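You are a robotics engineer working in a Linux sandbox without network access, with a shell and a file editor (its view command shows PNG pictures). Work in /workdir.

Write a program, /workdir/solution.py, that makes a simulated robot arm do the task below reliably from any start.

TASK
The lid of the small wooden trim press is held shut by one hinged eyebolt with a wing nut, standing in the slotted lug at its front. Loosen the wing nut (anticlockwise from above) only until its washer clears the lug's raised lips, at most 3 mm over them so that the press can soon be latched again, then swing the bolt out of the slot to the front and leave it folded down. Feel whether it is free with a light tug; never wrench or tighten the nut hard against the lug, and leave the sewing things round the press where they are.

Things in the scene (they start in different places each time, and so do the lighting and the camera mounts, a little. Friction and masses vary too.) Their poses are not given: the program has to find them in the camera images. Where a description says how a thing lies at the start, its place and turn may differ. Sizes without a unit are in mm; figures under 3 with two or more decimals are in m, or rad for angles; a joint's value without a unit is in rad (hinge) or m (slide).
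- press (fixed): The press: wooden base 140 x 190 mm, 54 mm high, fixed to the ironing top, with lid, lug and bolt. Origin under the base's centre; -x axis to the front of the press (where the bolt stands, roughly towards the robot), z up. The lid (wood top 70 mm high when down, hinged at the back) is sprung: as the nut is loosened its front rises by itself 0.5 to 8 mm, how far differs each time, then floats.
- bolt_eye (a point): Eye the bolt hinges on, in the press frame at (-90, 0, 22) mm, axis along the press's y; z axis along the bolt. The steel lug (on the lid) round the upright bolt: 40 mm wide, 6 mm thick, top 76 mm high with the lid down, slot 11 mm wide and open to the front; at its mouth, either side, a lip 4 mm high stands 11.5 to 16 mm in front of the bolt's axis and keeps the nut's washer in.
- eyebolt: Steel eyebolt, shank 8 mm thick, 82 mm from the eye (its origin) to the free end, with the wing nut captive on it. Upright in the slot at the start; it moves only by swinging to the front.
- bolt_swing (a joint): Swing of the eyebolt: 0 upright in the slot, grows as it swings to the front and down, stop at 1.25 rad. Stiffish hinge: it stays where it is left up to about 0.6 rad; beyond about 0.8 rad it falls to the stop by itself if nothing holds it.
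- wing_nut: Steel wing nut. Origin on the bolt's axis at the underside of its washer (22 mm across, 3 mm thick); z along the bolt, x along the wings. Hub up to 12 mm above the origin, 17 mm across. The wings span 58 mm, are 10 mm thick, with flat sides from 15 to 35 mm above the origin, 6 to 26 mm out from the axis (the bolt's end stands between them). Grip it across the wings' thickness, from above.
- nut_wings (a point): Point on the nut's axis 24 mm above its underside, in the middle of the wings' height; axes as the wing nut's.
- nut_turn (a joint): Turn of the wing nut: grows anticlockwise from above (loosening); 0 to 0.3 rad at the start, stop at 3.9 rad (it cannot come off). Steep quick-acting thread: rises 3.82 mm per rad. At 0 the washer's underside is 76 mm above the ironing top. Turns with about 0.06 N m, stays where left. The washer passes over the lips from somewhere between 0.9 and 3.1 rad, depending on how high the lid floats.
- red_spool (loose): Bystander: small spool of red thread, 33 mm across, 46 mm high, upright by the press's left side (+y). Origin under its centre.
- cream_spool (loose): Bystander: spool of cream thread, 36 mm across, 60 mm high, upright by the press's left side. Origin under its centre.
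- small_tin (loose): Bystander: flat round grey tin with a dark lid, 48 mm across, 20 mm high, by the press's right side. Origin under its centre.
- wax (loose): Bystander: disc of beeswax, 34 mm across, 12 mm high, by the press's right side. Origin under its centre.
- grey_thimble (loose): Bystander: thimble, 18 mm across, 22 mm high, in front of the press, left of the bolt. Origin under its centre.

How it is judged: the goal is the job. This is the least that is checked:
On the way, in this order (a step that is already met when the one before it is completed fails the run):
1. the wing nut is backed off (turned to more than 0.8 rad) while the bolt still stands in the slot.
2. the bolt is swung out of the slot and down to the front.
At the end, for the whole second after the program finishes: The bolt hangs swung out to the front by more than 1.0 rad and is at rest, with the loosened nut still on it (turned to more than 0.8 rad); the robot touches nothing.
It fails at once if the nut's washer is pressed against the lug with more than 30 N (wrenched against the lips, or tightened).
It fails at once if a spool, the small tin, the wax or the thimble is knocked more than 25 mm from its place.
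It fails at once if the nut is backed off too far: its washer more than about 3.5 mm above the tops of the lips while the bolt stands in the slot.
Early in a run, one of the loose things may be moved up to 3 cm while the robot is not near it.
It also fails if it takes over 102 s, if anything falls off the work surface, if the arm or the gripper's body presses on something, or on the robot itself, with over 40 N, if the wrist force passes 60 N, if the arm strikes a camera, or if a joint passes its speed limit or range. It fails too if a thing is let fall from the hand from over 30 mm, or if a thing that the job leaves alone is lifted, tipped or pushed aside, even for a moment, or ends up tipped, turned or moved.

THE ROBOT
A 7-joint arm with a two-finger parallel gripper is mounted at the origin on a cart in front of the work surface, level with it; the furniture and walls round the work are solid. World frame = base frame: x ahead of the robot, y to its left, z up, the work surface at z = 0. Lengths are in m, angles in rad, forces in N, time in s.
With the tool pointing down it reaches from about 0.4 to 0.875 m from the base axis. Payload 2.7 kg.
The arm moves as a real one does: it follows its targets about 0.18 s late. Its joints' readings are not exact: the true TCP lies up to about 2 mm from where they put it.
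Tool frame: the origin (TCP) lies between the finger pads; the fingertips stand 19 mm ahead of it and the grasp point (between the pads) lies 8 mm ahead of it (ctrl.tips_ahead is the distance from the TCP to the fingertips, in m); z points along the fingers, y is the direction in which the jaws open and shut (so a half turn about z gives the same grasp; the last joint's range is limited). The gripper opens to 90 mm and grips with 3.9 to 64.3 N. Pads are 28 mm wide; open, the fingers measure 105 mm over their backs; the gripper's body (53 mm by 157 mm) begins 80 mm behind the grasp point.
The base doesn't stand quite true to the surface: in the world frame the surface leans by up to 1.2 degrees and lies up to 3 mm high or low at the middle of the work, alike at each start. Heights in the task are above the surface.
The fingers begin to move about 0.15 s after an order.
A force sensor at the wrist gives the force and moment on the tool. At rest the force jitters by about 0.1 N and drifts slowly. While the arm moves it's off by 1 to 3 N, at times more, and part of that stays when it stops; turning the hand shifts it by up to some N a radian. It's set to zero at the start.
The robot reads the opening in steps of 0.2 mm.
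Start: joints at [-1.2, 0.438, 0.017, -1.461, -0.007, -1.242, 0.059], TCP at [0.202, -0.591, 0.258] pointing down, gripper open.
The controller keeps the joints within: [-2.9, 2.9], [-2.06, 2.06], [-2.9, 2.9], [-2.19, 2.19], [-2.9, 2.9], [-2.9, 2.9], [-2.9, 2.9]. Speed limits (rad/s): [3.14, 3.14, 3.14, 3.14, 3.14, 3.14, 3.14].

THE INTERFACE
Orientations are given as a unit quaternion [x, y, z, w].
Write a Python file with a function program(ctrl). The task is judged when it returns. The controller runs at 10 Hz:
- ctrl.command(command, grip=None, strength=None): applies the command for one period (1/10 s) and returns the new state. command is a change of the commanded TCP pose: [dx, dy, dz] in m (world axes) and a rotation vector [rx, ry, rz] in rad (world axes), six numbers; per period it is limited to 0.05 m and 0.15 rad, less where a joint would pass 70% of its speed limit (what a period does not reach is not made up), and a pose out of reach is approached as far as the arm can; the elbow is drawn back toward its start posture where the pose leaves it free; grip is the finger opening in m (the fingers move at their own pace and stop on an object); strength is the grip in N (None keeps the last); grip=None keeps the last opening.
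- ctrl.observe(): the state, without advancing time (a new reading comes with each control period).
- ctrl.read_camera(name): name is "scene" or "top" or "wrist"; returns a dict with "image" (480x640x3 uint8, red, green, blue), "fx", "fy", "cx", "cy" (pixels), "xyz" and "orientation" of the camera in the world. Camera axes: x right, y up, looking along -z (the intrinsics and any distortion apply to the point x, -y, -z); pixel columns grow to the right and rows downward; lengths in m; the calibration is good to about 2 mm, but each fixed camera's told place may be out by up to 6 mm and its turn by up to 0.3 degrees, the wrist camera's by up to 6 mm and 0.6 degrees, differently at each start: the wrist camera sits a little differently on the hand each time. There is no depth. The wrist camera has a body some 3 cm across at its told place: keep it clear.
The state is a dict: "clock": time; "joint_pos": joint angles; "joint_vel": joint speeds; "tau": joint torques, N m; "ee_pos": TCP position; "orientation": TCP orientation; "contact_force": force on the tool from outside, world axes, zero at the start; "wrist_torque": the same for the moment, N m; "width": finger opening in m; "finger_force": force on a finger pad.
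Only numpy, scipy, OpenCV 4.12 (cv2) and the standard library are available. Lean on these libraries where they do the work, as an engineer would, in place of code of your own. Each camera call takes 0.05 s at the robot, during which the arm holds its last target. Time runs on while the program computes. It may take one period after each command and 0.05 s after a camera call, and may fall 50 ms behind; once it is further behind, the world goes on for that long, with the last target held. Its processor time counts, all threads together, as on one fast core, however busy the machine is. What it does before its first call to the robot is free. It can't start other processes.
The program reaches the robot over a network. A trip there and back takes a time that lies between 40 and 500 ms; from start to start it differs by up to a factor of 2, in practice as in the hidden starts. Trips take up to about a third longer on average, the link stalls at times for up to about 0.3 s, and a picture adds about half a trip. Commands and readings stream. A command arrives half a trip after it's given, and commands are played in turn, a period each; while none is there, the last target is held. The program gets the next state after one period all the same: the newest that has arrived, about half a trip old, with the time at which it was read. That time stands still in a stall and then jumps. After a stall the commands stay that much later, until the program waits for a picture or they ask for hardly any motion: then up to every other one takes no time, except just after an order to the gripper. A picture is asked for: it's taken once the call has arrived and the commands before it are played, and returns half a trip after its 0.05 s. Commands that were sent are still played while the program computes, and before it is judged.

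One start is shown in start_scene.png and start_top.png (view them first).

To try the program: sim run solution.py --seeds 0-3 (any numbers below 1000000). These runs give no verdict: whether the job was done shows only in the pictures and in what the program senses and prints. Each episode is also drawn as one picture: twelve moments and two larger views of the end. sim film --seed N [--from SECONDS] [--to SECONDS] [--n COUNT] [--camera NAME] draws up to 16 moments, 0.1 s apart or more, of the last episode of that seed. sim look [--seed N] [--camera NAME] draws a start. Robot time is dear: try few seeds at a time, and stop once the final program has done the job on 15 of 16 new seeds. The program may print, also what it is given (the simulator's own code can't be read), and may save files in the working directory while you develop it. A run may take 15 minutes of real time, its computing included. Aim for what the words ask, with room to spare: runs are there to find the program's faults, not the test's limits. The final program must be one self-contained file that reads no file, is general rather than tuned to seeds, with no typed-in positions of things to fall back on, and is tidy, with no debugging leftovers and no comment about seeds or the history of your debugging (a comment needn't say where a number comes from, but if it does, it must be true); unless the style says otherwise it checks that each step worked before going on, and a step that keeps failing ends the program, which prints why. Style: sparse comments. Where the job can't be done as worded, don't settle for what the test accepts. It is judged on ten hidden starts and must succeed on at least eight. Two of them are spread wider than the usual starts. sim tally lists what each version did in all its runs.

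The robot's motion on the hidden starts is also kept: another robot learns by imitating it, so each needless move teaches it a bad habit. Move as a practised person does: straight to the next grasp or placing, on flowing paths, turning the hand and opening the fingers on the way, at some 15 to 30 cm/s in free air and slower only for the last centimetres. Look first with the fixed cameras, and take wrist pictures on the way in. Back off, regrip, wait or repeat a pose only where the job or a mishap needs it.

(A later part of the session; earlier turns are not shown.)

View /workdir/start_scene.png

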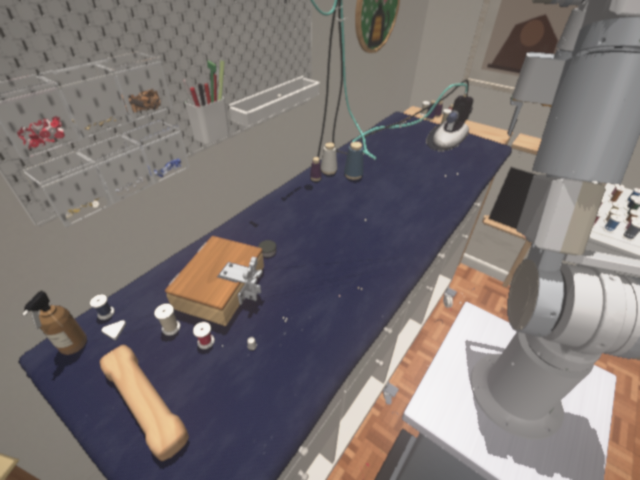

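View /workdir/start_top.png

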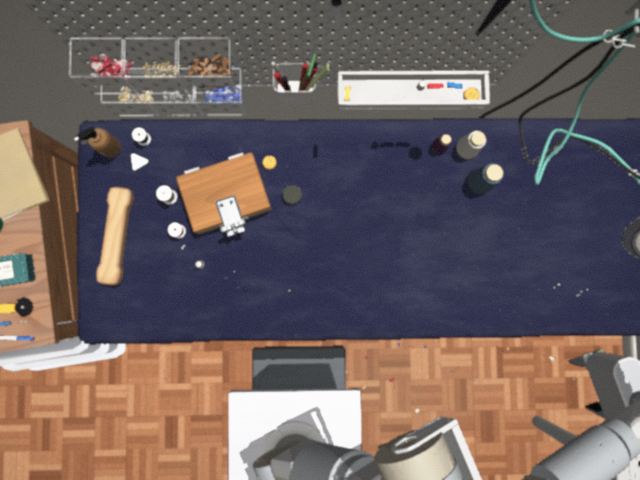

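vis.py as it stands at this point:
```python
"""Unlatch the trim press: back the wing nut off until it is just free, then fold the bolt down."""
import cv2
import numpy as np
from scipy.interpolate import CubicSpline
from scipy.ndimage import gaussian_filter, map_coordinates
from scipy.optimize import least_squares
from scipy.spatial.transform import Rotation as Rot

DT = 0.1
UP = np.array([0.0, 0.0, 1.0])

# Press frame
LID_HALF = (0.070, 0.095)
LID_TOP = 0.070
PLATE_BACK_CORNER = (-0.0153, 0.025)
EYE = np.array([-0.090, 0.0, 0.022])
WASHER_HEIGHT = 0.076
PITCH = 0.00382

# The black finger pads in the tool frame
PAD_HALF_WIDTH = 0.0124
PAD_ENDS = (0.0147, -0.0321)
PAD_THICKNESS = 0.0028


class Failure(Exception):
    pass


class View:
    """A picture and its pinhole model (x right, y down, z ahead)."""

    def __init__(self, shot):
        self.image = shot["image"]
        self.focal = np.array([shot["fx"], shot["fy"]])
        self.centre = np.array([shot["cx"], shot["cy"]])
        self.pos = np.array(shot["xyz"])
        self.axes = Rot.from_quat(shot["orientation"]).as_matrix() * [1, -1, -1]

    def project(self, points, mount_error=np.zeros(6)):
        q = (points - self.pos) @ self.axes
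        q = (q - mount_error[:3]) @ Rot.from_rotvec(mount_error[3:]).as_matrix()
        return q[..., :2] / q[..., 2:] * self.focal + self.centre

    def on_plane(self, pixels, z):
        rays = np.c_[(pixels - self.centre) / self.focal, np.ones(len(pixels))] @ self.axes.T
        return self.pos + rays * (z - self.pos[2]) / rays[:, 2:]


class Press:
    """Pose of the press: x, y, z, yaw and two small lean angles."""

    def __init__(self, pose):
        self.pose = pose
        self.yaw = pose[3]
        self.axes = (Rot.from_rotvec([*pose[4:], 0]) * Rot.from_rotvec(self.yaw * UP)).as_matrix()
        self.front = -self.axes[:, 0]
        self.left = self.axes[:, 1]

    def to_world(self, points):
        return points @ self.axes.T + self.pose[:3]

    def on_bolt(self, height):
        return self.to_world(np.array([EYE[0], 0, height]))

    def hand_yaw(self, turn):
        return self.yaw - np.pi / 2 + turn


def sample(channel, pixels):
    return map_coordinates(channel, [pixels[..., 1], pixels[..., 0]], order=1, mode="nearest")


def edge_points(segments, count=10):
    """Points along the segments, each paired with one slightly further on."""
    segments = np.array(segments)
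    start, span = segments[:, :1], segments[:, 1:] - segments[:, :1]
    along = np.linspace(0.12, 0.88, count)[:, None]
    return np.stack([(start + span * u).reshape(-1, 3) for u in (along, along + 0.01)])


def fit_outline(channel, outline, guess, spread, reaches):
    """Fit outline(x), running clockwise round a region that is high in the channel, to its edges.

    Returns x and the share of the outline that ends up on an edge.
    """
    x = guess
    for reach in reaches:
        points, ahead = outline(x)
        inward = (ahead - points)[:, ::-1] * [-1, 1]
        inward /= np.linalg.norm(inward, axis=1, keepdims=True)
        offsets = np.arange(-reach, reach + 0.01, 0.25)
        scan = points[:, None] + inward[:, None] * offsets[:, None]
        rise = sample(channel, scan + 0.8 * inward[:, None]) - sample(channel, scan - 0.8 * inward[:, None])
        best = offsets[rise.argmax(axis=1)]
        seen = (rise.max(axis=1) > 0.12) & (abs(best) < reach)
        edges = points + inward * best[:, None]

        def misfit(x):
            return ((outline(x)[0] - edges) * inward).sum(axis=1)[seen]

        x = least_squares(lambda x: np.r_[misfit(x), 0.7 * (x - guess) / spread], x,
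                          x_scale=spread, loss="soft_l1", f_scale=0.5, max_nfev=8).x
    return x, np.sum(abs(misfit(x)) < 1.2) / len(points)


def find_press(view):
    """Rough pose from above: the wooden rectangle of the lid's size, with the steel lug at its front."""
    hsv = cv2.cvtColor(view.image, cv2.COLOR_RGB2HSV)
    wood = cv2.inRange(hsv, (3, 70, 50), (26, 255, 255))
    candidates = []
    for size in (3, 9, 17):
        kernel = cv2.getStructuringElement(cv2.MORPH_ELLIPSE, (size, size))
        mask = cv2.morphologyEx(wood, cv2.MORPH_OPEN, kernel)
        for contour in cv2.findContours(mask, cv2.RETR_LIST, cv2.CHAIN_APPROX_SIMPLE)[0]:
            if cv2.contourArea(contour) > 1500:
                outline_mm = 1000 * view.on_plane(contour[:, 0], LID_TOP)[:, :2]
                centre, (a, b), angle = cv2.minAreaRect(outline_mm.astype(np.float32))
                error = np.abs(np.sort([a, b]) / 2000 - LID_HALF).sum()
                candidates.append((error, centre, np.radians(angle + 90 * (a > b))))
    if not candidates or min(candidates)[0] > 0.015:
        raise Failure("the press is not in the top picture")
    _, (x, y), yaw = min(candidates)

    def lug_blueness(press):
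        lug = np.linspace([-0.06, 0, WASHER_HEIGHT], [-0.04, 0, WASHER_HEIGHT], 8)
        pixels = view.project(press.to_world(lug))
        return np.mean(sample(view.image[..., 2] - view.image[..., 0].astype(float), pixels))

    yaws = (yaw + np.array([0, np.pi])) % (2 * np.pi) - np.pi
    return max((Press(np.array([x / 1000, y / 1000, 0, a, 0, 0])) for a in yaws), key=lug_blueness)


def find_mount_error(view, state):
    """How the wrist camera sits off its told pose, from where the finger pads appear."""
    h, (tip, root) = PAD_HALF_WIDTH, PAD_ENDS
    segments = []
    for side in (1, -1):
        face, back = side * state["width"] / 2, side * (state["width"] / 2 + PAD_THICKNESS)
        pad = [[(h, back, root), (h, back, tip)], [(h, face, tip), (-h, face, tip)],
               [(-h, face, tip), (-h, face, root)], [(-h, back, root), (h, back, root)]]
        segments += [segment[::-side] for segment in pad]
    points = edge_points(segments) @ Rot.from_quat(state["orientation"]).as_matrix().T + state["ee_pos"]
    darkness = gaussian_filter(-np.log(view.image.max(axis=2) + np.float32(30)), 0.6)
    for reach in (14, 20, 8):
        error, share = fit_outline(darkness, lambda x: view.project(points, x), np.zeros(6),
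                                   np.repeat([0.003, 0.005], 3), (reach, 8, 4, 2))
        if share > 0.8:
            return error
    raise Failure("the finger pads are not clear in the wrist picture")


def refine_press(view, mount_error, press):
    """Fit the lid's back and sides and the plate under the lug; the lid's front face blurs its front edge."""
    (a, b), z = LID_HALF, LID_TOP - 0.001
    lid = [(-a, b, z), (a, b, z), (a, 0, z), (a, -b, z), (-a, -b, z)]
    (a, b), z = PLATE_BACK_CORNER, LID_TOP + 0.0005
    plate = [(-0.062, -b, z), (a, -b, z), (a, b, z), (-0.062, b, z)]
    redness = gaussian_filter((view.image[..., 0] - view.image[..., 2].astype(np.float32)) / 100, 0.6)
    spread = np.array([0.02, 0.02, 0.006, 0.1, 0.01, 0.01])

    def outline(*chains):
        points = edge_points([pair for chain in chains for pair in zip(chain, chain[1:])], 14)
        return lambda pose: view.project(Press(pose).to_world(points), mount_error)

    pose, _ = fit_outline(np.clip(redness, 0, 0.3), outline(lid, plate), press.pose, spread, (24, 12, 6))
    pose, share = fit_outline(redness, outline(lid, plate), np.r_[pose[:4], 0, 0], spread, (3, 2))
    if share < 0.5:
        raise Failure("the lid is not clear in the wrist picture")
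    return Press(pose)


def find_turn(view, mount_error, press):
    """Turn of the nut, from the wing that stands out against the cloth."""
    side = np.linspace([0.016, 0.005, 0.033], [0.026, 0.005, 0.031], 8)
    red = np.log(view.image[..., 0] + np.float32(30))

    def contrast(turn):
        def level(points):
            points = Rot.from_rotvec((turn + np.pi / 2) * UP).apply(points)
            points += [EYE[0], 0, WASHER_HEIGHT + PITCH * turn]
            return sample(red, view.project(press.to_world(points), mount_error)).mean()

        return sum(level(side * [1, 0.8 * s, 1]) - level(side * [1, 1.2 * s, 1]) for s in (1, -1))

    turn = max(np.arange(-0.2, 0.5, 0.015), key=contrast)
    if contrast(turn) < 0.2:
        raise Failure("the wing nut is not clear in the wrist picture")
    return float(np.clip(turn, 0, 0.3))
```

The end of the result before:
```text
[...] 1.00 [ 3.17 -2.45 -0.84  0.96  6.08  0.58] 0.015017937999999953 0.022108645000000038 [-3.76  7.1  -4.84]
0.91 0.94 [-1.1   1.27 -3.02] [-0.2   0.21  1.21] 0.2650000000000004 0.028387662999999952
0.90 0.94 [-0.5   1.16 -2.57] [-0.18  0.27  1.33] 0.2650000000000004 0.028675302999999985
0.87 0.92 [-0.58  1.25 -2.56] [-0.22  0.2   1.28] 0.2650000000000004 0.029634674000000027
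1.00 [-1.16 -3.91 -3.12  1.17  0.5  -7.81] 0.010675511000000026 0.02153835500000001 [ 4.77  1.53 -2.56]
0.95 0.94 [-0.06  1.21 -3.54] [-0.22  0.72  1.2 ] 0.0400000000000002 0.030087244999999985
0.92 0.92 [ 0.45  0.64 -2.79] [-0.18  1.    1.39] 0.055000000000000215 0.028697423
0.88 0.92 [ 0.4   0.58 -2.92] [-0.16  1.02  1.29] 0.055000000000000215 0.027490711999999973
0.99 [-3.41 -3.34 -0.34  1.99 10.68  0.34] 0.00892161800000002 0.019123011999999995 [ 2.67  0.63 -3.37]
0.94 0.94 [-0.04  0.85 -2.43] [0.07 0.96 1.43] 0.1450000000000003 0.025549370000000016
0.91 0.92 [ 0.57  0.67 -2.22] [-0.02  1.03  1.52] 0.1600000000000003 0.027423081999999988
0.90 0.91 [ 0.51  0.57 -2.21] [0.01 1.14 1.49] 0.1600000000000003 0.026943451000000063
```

```bash
cd /workdir; cat > arm.py <<'E'


def ease(u, ramp=0.3):
    """Progress at time share u: smooth start, steady middle, smooth stop."""
    t = np.linspace(0, 1, 201)
    speed = np.sin(np.pi / 2 * np.minimum(1, np.minimum(t, 1 - t) / ramp))
    return np.interp(u, t, np.cumsum(speed) / speed.sum())


class Arm:
    """Keeps the commanded position and yaw of the hand, which always points down."""

    def __init__(self, ctrl):
        self.ctrl = ctrl
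        self.state = ctrl.observe()
        self.target = self.pos
        self.target_yaw = self.yaw

    @property
    def pos(self):
        return np.array(self.state["ee_pos"])

    @property
    def yaw(self):
        x, y, _ = Rot.from_quat(self.state["orientation"]).apply([1, 0, 0])
        return np.arctan2(y, x)

    @property
    def force(self):
        return np.array(self.state["contact_force"])

    def step(self, shift=np.zeros(3), spin=0.0, **gripper):
        self.state = self.ctrl.command([*shift, 0, 0, spin], **gripper)
        self.target = self.target + shift
        self.target_yaw += spin

    def move(self, waypoints, seconds, yaw=None, **gripper):
        points = np.array([self.target, *waypoints])
        knots = np.r_[0, np.cumsum(np.linalg.norm(np.diff(points, axis=0), axis=1) + 1e-6)]
        path = CubicSpline(knots / knots[-1], points, bc_type="natural")
        yaws = (self.target_yaw, self.target_yaw if yaw is None else yaw)
        for u in ease(np.linspace(0, 1, int(np.ceil(seconds / DT)) + 1)[1:]):
            self.step(path(u) - self.target, np.interp(u, (0, 1), yaws) - self.target_yaw, **gripper)
            gripper = {}

    def hold(self, periods):
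        """Stay put and return the mean force."""
        forces = []
        for _ in range(periods):
            self.step()
            forces.append(self.force)
        return np.mean(forces, axis=0)
E
cat vis.py arm.py > p2.py; cat >> p2.py <<'E'
import pickle
def program(ctrl):
    arm=Arm(ctrl); log=[]
    press=find_press(View(ctrl.read_camera('top')))
    m=find_mount_error(View(ctrl.read_camera('wrist')),arm.state)
    hov=press.on_bolt(.16); mid=(hov+arm.target)/2; mid[:2]*=max(1,.5/np.linalg.norm(mid[:2]))
    arm.move([mid,hov],3.3,press.hand_yaw(.15),grip=.05)
    arm.hold(2)
    v=View(ctrl.read_camera('wrist')); press=refine_press(v,m,press); turn=find_turn(v,m,press); print(press.pose,turn)
    st=arm.step; o=press.on_bolt(.1); A=np.c_[press.front,press.left,UP]
    np.set_printoptions(suppress=True,formatter={'float':'{:5.1f}'.format})
    def step(*a,**k):
        st(*a,**k); s=arm.state
        log.append(np.r_[s['clock'],(arm.target-o)@A*1e3,(arm.pos-o)@A*1e3,arm.force@A,s['wrist_torque']@A,arm.yaw-press.hand_yaw(0),s['width']*1e3,s['finger_force']])
    arm.step=step
    G=lambda t:press.on_bolt(.076+.0365+PITCH*t)
    arm.move([G(turn)],1.0,press.hand_yaw(turn),grip=.026); arm.hold(6)
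    arm.step(grip=0,strength=12); arm.hold(15)
    def tug(t):
        f0=arm.hold(3); p=arm.target
        for i in range(16):
            arm.step(press.front*.0005)
            if (arm.force-f0)@press.front<-5: break
        arm.hold(12); arm.move([p],.4); arm.hold(6)
    for t in (.7,1.2):
        arm.move([G(t)],.8,press.hand_yaw(t)); arm.hold(8); tug(t)
    cv2.imwrite('d/g%d.png'%(o[0]*1000),ctrl.read_camera('wrist')['image'][...,::-1])
    arm.step(grip=.04); arm.hold(8)
    np.save('d/log%d.npy'%(o[0]*1000),log)
E
cat > plot.py <<'E'
import numpy as np,sys,cv2
def panel(t,Y,names,W=1800,H=210,lim=None):
    I=np.full((H,W,3),255,np.uint8); lo,hi=min(y.min() for y in Y)-.1,max(y.max() for y in Y)+.1
    if lim: lo,hi=max(lo,lim[0]),min(hi,lim[1])
    fy=lambda y:H-8-(y-lo)/(hi-lo)*(H-16); fx=lambda x:35+(x-t[0])/(t[-1]-t[0])*(W-40)
    st=[s for s in (.05,.1,.2,.5,1,2,5,10,20,50) if (hi-lo)/s<11][0]
    for g in np.arange(np.ceil(lo/st)*st,hi,st): cv2.line(I,(35,int(fy(g))),(W,int(fy(g))),(220,)*3); cv2.putText(I,'%g'%round(g,2),(0,int(fy(g))+4),0,.4,0)
    for g in range(int(t[0])+1,int(t[-1])+1): cv2.line(I,(int(fx(g)),0),(int(fx(g)),H),(220,)*3); cv2.putText(I,str(g),(int(fx(g)),H-2),0,.4,0)
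    for k,(y,c) in enumerate(zip(Y,[(0,0,230),(0,150,0),(230,0,0),(150,150,255),(130,220,130),(255,170,170)])):
        cv2.polylines(I,[np.c_[fx(t),fy(y)].astype(np.int32)],False,c,2 if k<3 else 1,cv2.LINE_AA)
    cv2.putText(I,names,(50,14),0,.5,0); I[-1]=0; return I
P=[]
for f in sys.argv[1:]:
    L=np.load(f); t=L[:,0]; L[:,[3,6]]-=15
    P+=[panel(t,list(L[:,[4,5,6,1,2,3]].T),f+' pos front(r) left(g) up(b); pale=cmd',lim=(-6,16)),panel(t,list(L[:,7:10].T)+[L[:,13]%6.283*(L[:,13]%6.283<5),np.minimum(L[:,14]-10,4),L[:,12]*20],'force; pale: turn, width-10, Mz*20')]
cv2.imwrite('m.png',np.vstack(P))
E
sim run p2.py --seeds 0-2; python3 plot.py d/log*.npy
```

View /workdir/m.png

```text
seed 0: ran (20.09 s)
  peaks (forces smoothed over 0.04 s; joint_speed as a share of its limit): {'wrist_N': 30.24, 'joint_speed': 0.26}
  printed:
    [ 0.65691392 -0.05541084 -0.00178561 -0.46363665  0.0185998   0.0268443 ] 0.1600000000000003
seed 1: ran (19.9 s)
  peaks (forces smoothed over 0.04 s; joint_speed as a share of its limit): {'wrist_N': 27.6, 'joint_speed': 0.23}
  printed:
    [0.53941612 0.05230241 0.0008469  0.56298529 0.00245783 0.02401973] 0.2650000000000004
seed 2: ran (20.59 s)
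  peaks (forces smoothed over 0.04 s; joint_speed as a share of its limit): {'wrist_N': 23.31, 'joint_speed': 0.3}
  printed:
    [ 0.62476716 -0.15130062 -0.00281303 -0.73763343  0.01884331  0.02287559] 0.0400000000000002
seed 0 drawn, picture: /workdir/pics/film_10_0.png
seed 1 drawn, picture: /workdir/pics/film_10_1.png
seed 2 drawn, picture: /workdir/pics/film_10_2.png
3 run
```

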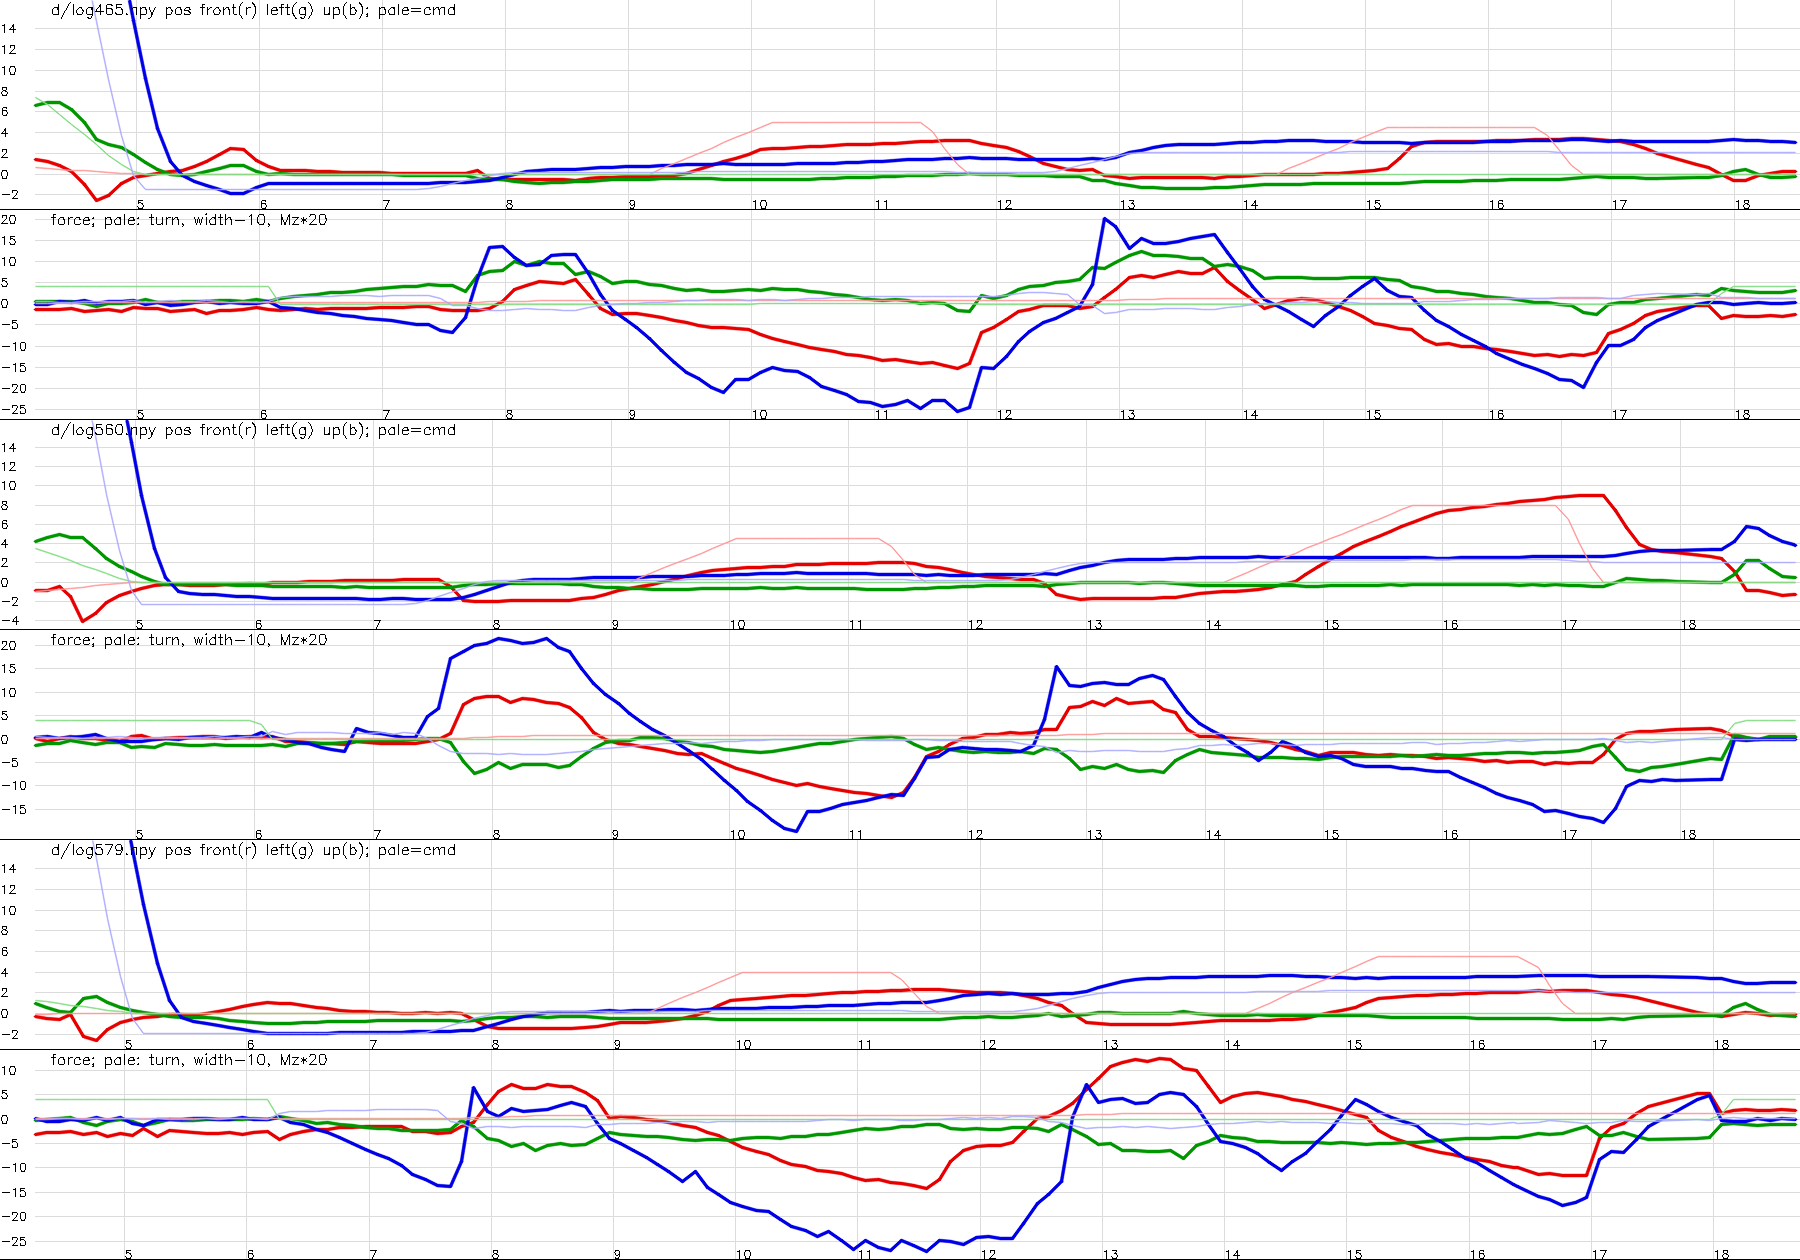

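```bash
cd /workdir; python3 - <<'E'
s=open('vis.py').read()
s=s.replace('''    def on_bolt(self, height):
        return self.to_world(np.array([EYE[0], 0, height]))
''','''    def on_nut(self, points, turn, swing=0.0):
        """World places of points given in the nut's frame."""
        points = Rot.from_rotvec((turn - np.pi / 2) * UP).apply(points)
        points += (WASHER_HEIGHT + PITCH * turn - EYE[2]) * UP
        return self.to_world(Rot.from_rotvec([0, -swing, 0]).apply(points) + EYE)
''').replace('''            points = Rot.from_rotvec((turn + np.pi / 2) * UP).apply(points)
            points += [EYE[0], 0, WASHER_HEIGHT + PITCH * turn]
            return sample(red, view.project(press.to_world(points), mount_error)).mean()''','''            return sample(red, view.project(press.on_nut(points, turn), mount_error)).mean()''').replace("[0.016, 0.005, 0.033], [0.026,","[-0.016, 0.005, 0.033], [-0.026,")
open('vis.py','w').write(s)
E
cat > job.py <<'E'


TIP_HEIGHT = 0.0175
GRIP_FORCE = 7.0
TUG_FORCE = 4.5


def holding_pos(arm, press, turn, swing=0.0):
    """Where the upright hand holds the nut: the wings roll about the rearmost fingertip corner."""
    yaw = press.hand_yaw(turn)
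    signs = np.copysign(1, [np.sin(turn), np.cos(turn)])
    along = signs[0] * np.array([np.cos(yaw), np.sin(yaw), 0])
    across = signs[1] * np.array([-np.sin(yaw), np.cos(yaw), 0])
    corner = press.on_nut([*(signs * [0.014, 0.005]), TIP_HEIGHT], turn, swing)
    top_edge = np.linspace([0.006, -0.005, 0.035], [0.026, -0.005, 0.035], 41) * [*signs, 1]
    top_edge = press.on_nut(top_edge, turn, swing) - corner
    gap = -top_edge[np.argmin(abs(top_edge @ along))] @ across
    return corner - 0.014 * along - gap / 2 * across + arm.ctrl.tips_ahead * UP


def tug(arm, press, turn):
    upright = holding_pos(arm, press, turn)
    slack_force = arm.force
    for _ in range(40):
        arm.step(0.0006 * press.front)
        travel = (arm.pos - upright) @ press.front
        if travel < 0.0008:
            slack_force = arm.force
        if (slack_force - arm.force) @ press.front > TUG_FORCE or (arm.target - arm.pos) @ press.front > 0.007:
            return False
        if travel > 0.008:
            return True
    return False


def program(ctrl):
    arm = Arm(ctrl)
    press = find_press(View(ctrl.read_camera("top")))
    m = find_mount_error(View(ctrl.read_camera("wrist")), arm.state)
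    hov = holding_pos(arm, press, .15) + .045 * UP
    mid = (hov + arm.target) / 2
    mid[:2] *= max(1, .5 / np.linalg.norm(mid[:2]))
    arm.move([mid, hov], 3.3, press.hand_yaw(.15), grip=.05)
    arm.hold(2)
    v = View(ctrl.read_camera("wrist"))
    press = refine_press(v, m, press)
    turn = find_turn(v, m, press)
    arm.move([holding_pos(arm, press, turn)], 1.0, press.hand_yaw(turn), grip=.026)
    arm.step(grip=0, strength=GRIP_FORCE)
    arm.hold(5)
    for t in np.arange(1.55, 3.6, .4):
        arm.move([holding_pos(arm, press, t)], .3 + (t - turn), press.hand_yaw(t))
        turn = t
        arm.hold(2)
        if tug(arm, press, turn):
            break
    print("turn", turn)
    a0 = (arm.target - holding_pos(arm, press, turn)) @ press.front / .085
    arm.step(grip=0, strength=4)
    for u in ease(np.linspace(0, 1, 21)[1:]):
        arm.step(holding_pos(arm, press, turn, a0 + (1.1 - a0) * u) - arm.target)
    arm.hold(2)
    arm.step(grip=.05)
    arm.hold(2)
    arm.move([arm.target + .07 * UP], .8)
    arm.hold(2)
    ctrl.read_camera("wrist")
E
cat > dbg.py <<'E'

import pickle
_program=program
def program(ctrl):
    D={'shots':[],'log':[],'ev':[]}; g=globals()
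    class C:
        tips_ahead=ctrl.tips_ahead; observe=staticmethod(ctrl.observe); command=staticmethod(ctrl.command)
        def read_camera(s,n):
            c=ctrl.read_camera(n); D['shots'].append((n,c,ctrl.observe())); return c
    def wrap(n,f):
        o=g[n]
        def w(*a,**k):
            r=o(*a,**k); f(r,a); return r
        g[n]=w
    wrap('refine_press',lambda r,a:D.update(pose=r.pose)); wrap('find_mount_error',lambda r,a:D.update(m=r)); wrap('find_turn',lambda r,a:D.update(t0=r))
    wrap('tug',lambda r,a:D['ev'].append((round(float(a[2]),2),bool(r),len(D['log']))))
    st=Arm.step
    def step(s,*a,**k):
        st(s,*a,**k); D['log'].append((s.target.copy(),s.yaw,s.state))
    Arm.step=step
    try: _program(C())
    finally:
        name='x%d'%(D['shots'][0][1]['image'].sum()%10000)
        if 'pose' in D:
            p=Press(D['pose']); o=p.to_world(np.array([-.09,0,.1])); A=np.c_[p.front,p.left,UP]
            L=np.array([np.r_[s['clock'],(t-o)@A*1e3,(s['ee_pos']-o)@A*1e3,s['contact_force']@A,s['wrist_torque']@A,y-p.hand_yaw(0),s['width']*1e3,s['finger_force']] for t,y,s in D['log']])
            D['L']=L; np.save('r/%s.npy'%name,L[38:]); q=np.array([s['joint_pos'] for _,_,s in D['log']])
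            print(name,'bolt',o.round(3),'yaw %.2f t0 %.2f'%(p.yaw,D.get('t0',-1)),[e[:2] for e in D['ev']],'q7 %.2f %.2f q4 %.2f'%(q[:,6].min(),q[:,6].max(),q[:,3].min()))
        else: print(name)
        pickle.dump(D,open('r/%s.pkl'%name,'wb'))
E
mkdir -p r; sed -i 's/np.minimum(L\[:,14\]-10,4)/np.minimum(L[:,14]-10,15)/' plot.py
cat vis.py arm.py job.py dbg.py > t.py; sim run t.py --seeds 0-3; python3 plot.py r/*.npy
```

View /workdir/m.png

```text
seed 0: ran (17.77 s)
  peaks (forces smoothed over 0.04 s; joint_speed as a share of its limit): {'wrist_N': 15.85, 'joint_speed': 0.31}
  printed:
    turn 2.3500000000000005
    x4916 bolt [ 0.579 -0.017  0.101] yaw -0.46 t0 0.16 [(1.55, False), (1.95, False), (2.35, True)] q7 -0.25 1.96 q4 -1.94
seed 1: ran (13.84 s)
  peaks (forces smoothed over 0.04 s; joint_speed as a share of its limit): {'wrist_N': 13.15, 'joint_speed': 0.32}
  printed:
    turn 1.55
    x4391 bolt [0.466 0.004 0.102] yaw 0.56 t0 0.27 [(1.55, True)] q7 -0.61 1.01 q4 -2.18
seed 2: ran (14.4 s)
  peaks (forces smoothed over 0.04 s; joint_speed as a share of its limit): {'wrist_N': 14.19, 'joint_speed': 0.3}
  printed:
    turn 1.55
    x7677 bolt [ 0.56  -0.093  0.1  ] yaw -0.74 t0 0.04 [(1.55, True)] q7 0.06 2.15 q4 -1.96
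seed 3: ran (15.74 s)
  peaks (forces smoothed over 0.04 s; joint_speed as a share of its limit): {'wrist_N': 13.42, 'joint_speed': 0.3}
  printed:
    turn 1.9500000000000002
    x7750 bolt [ 0.549 -0.191  0.1  ] yaw 0.07 t0 0.27 [(1.55, False), (1.95, True)] q7 -0.78 1.10 q4 -1.95
seed 0 drawn, picture: /workdir/pics/film_14_0.png
seed 1 drawn, picture: /workdir/pics/film_14_1.png
seed 2 drawn, picture: /workdir/pics/film_14_2.png
seed 3 drawn, picture: /workdir/pics/film_14_3.png
4 run
```

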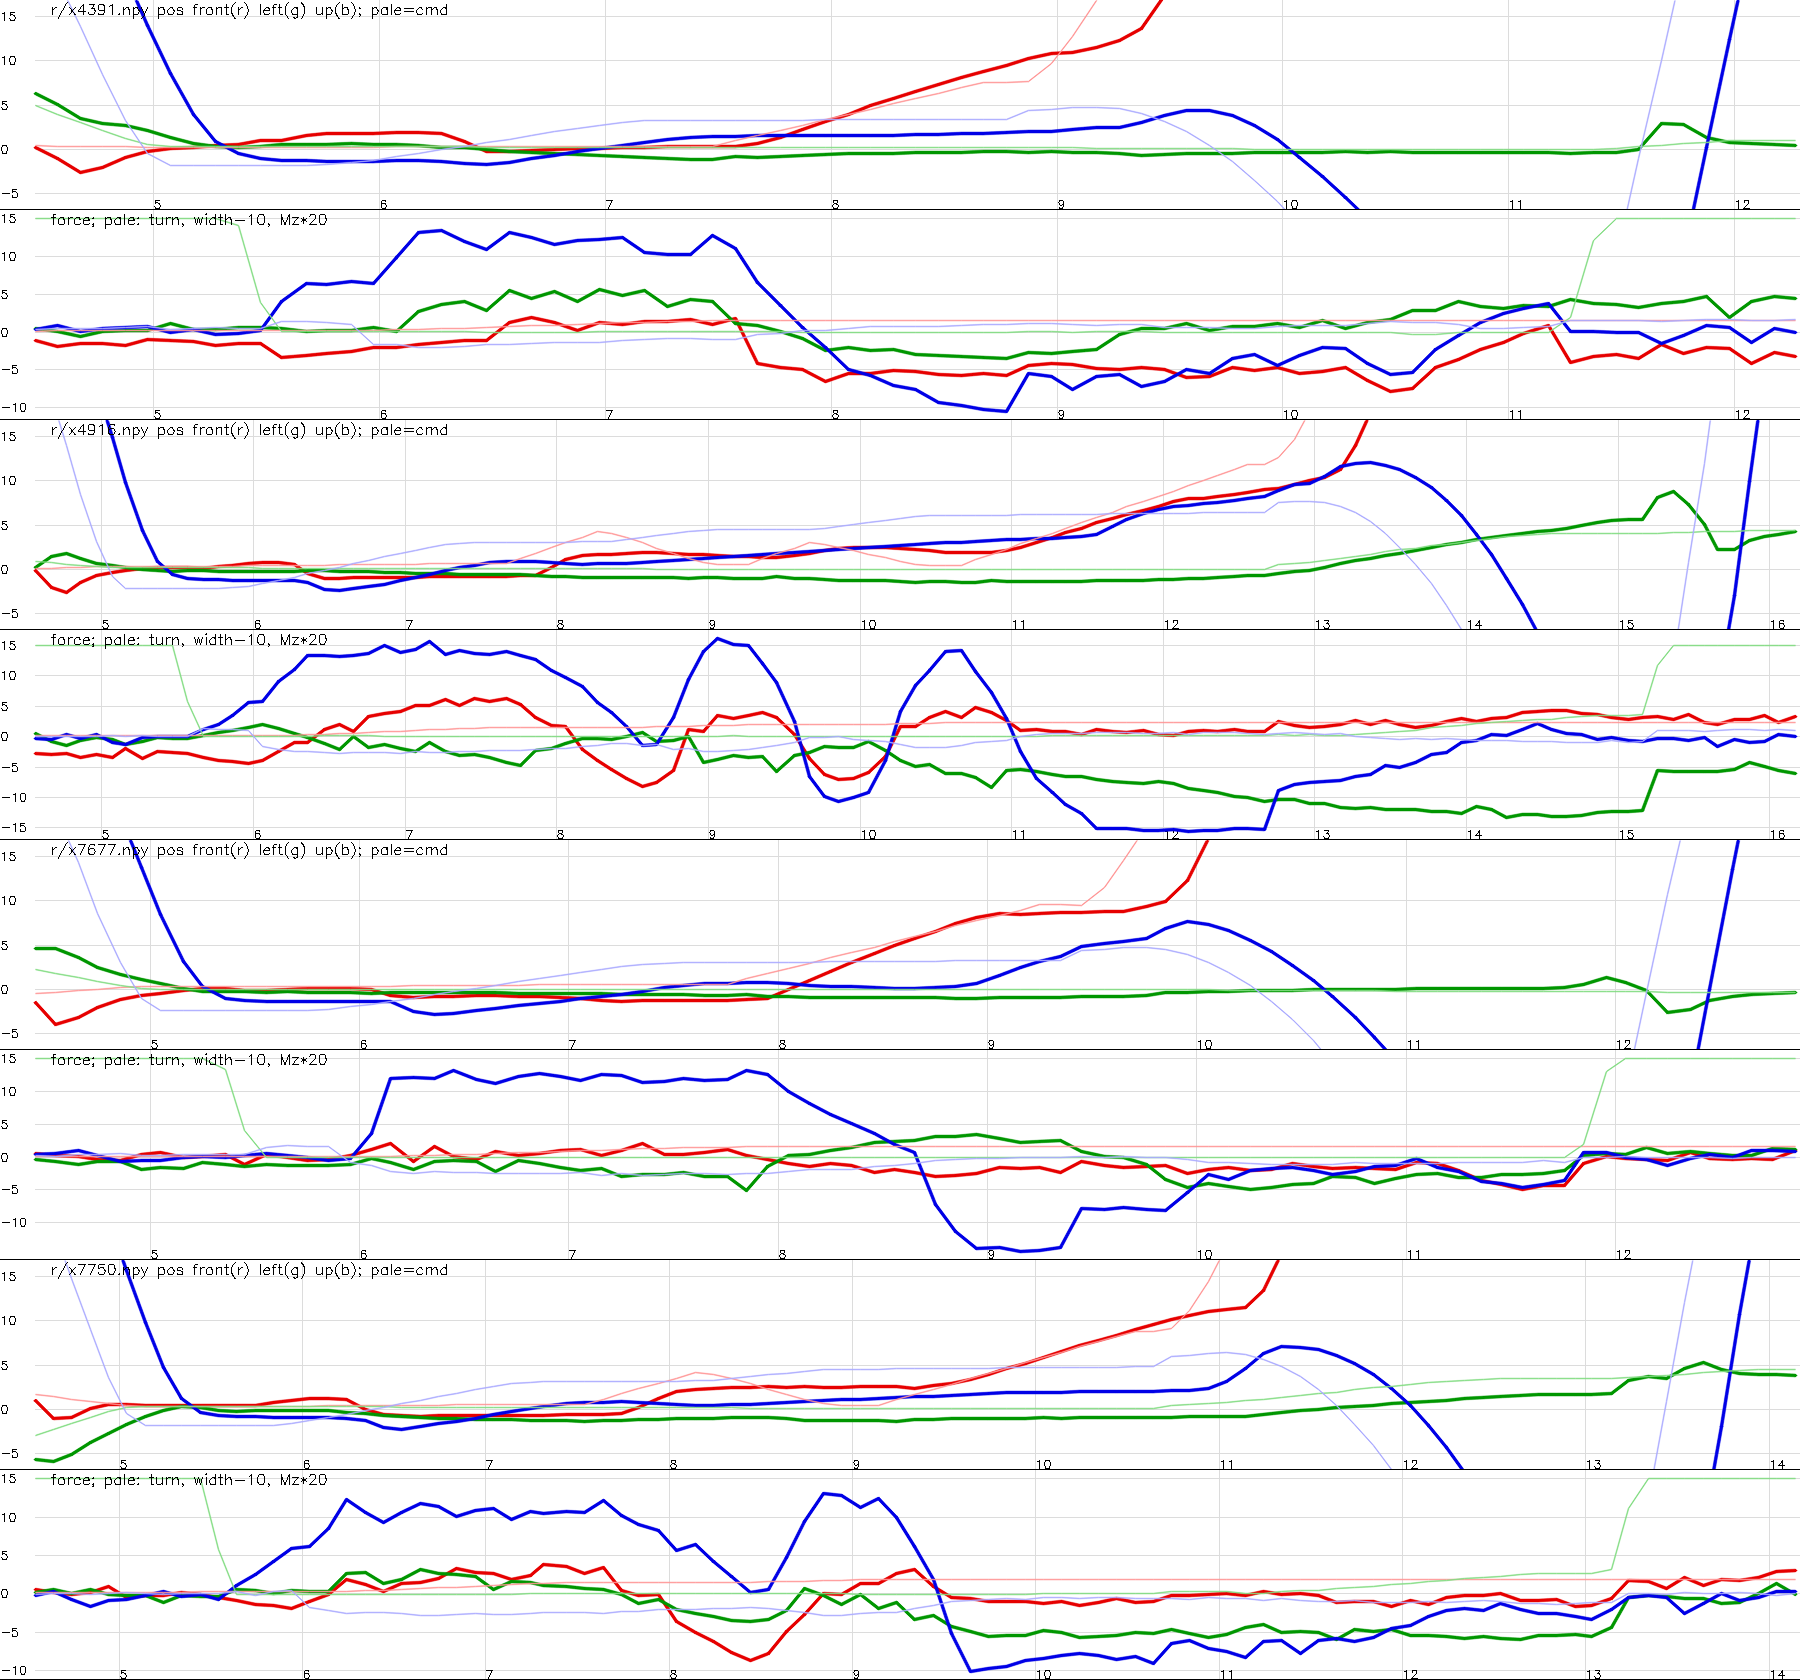

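View /workdir/pics/film_14_0.png

```bash
cd /workdir; sim film --seed 0 --from 11.5 --to 16 --n 12 --camera wrist | tee o.txt; cp $(grep -o '/workdir.*png' o.txt) f.png; python3 -c "
import pickle,glob,cv2,numpy as np
I=[pickle.load(open(f,'rb'))['shots'][-1][1]['image'] for f in sorted(glob.glob('r/*.pkl'))]
cv2.imwrite('m.png',np.vstack([np.hstack(I[:2]),np.hstack(I[2:])])[...,::-1])"
```

View /workdir/f.png

View /workdir/m.png

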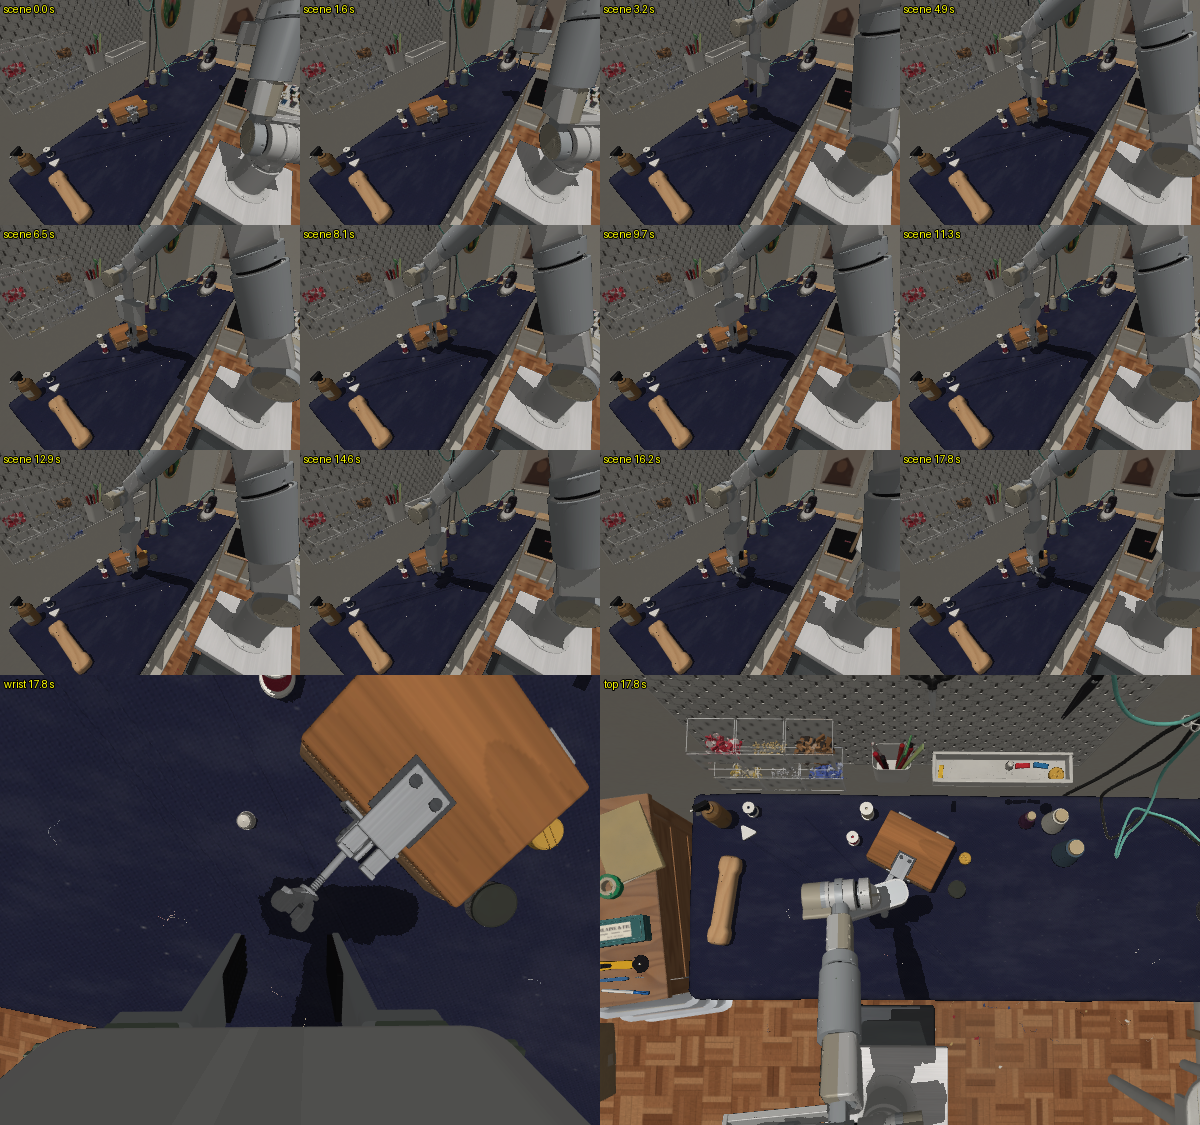

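```text
picture: /workdir/pics/part_0_0.png
```

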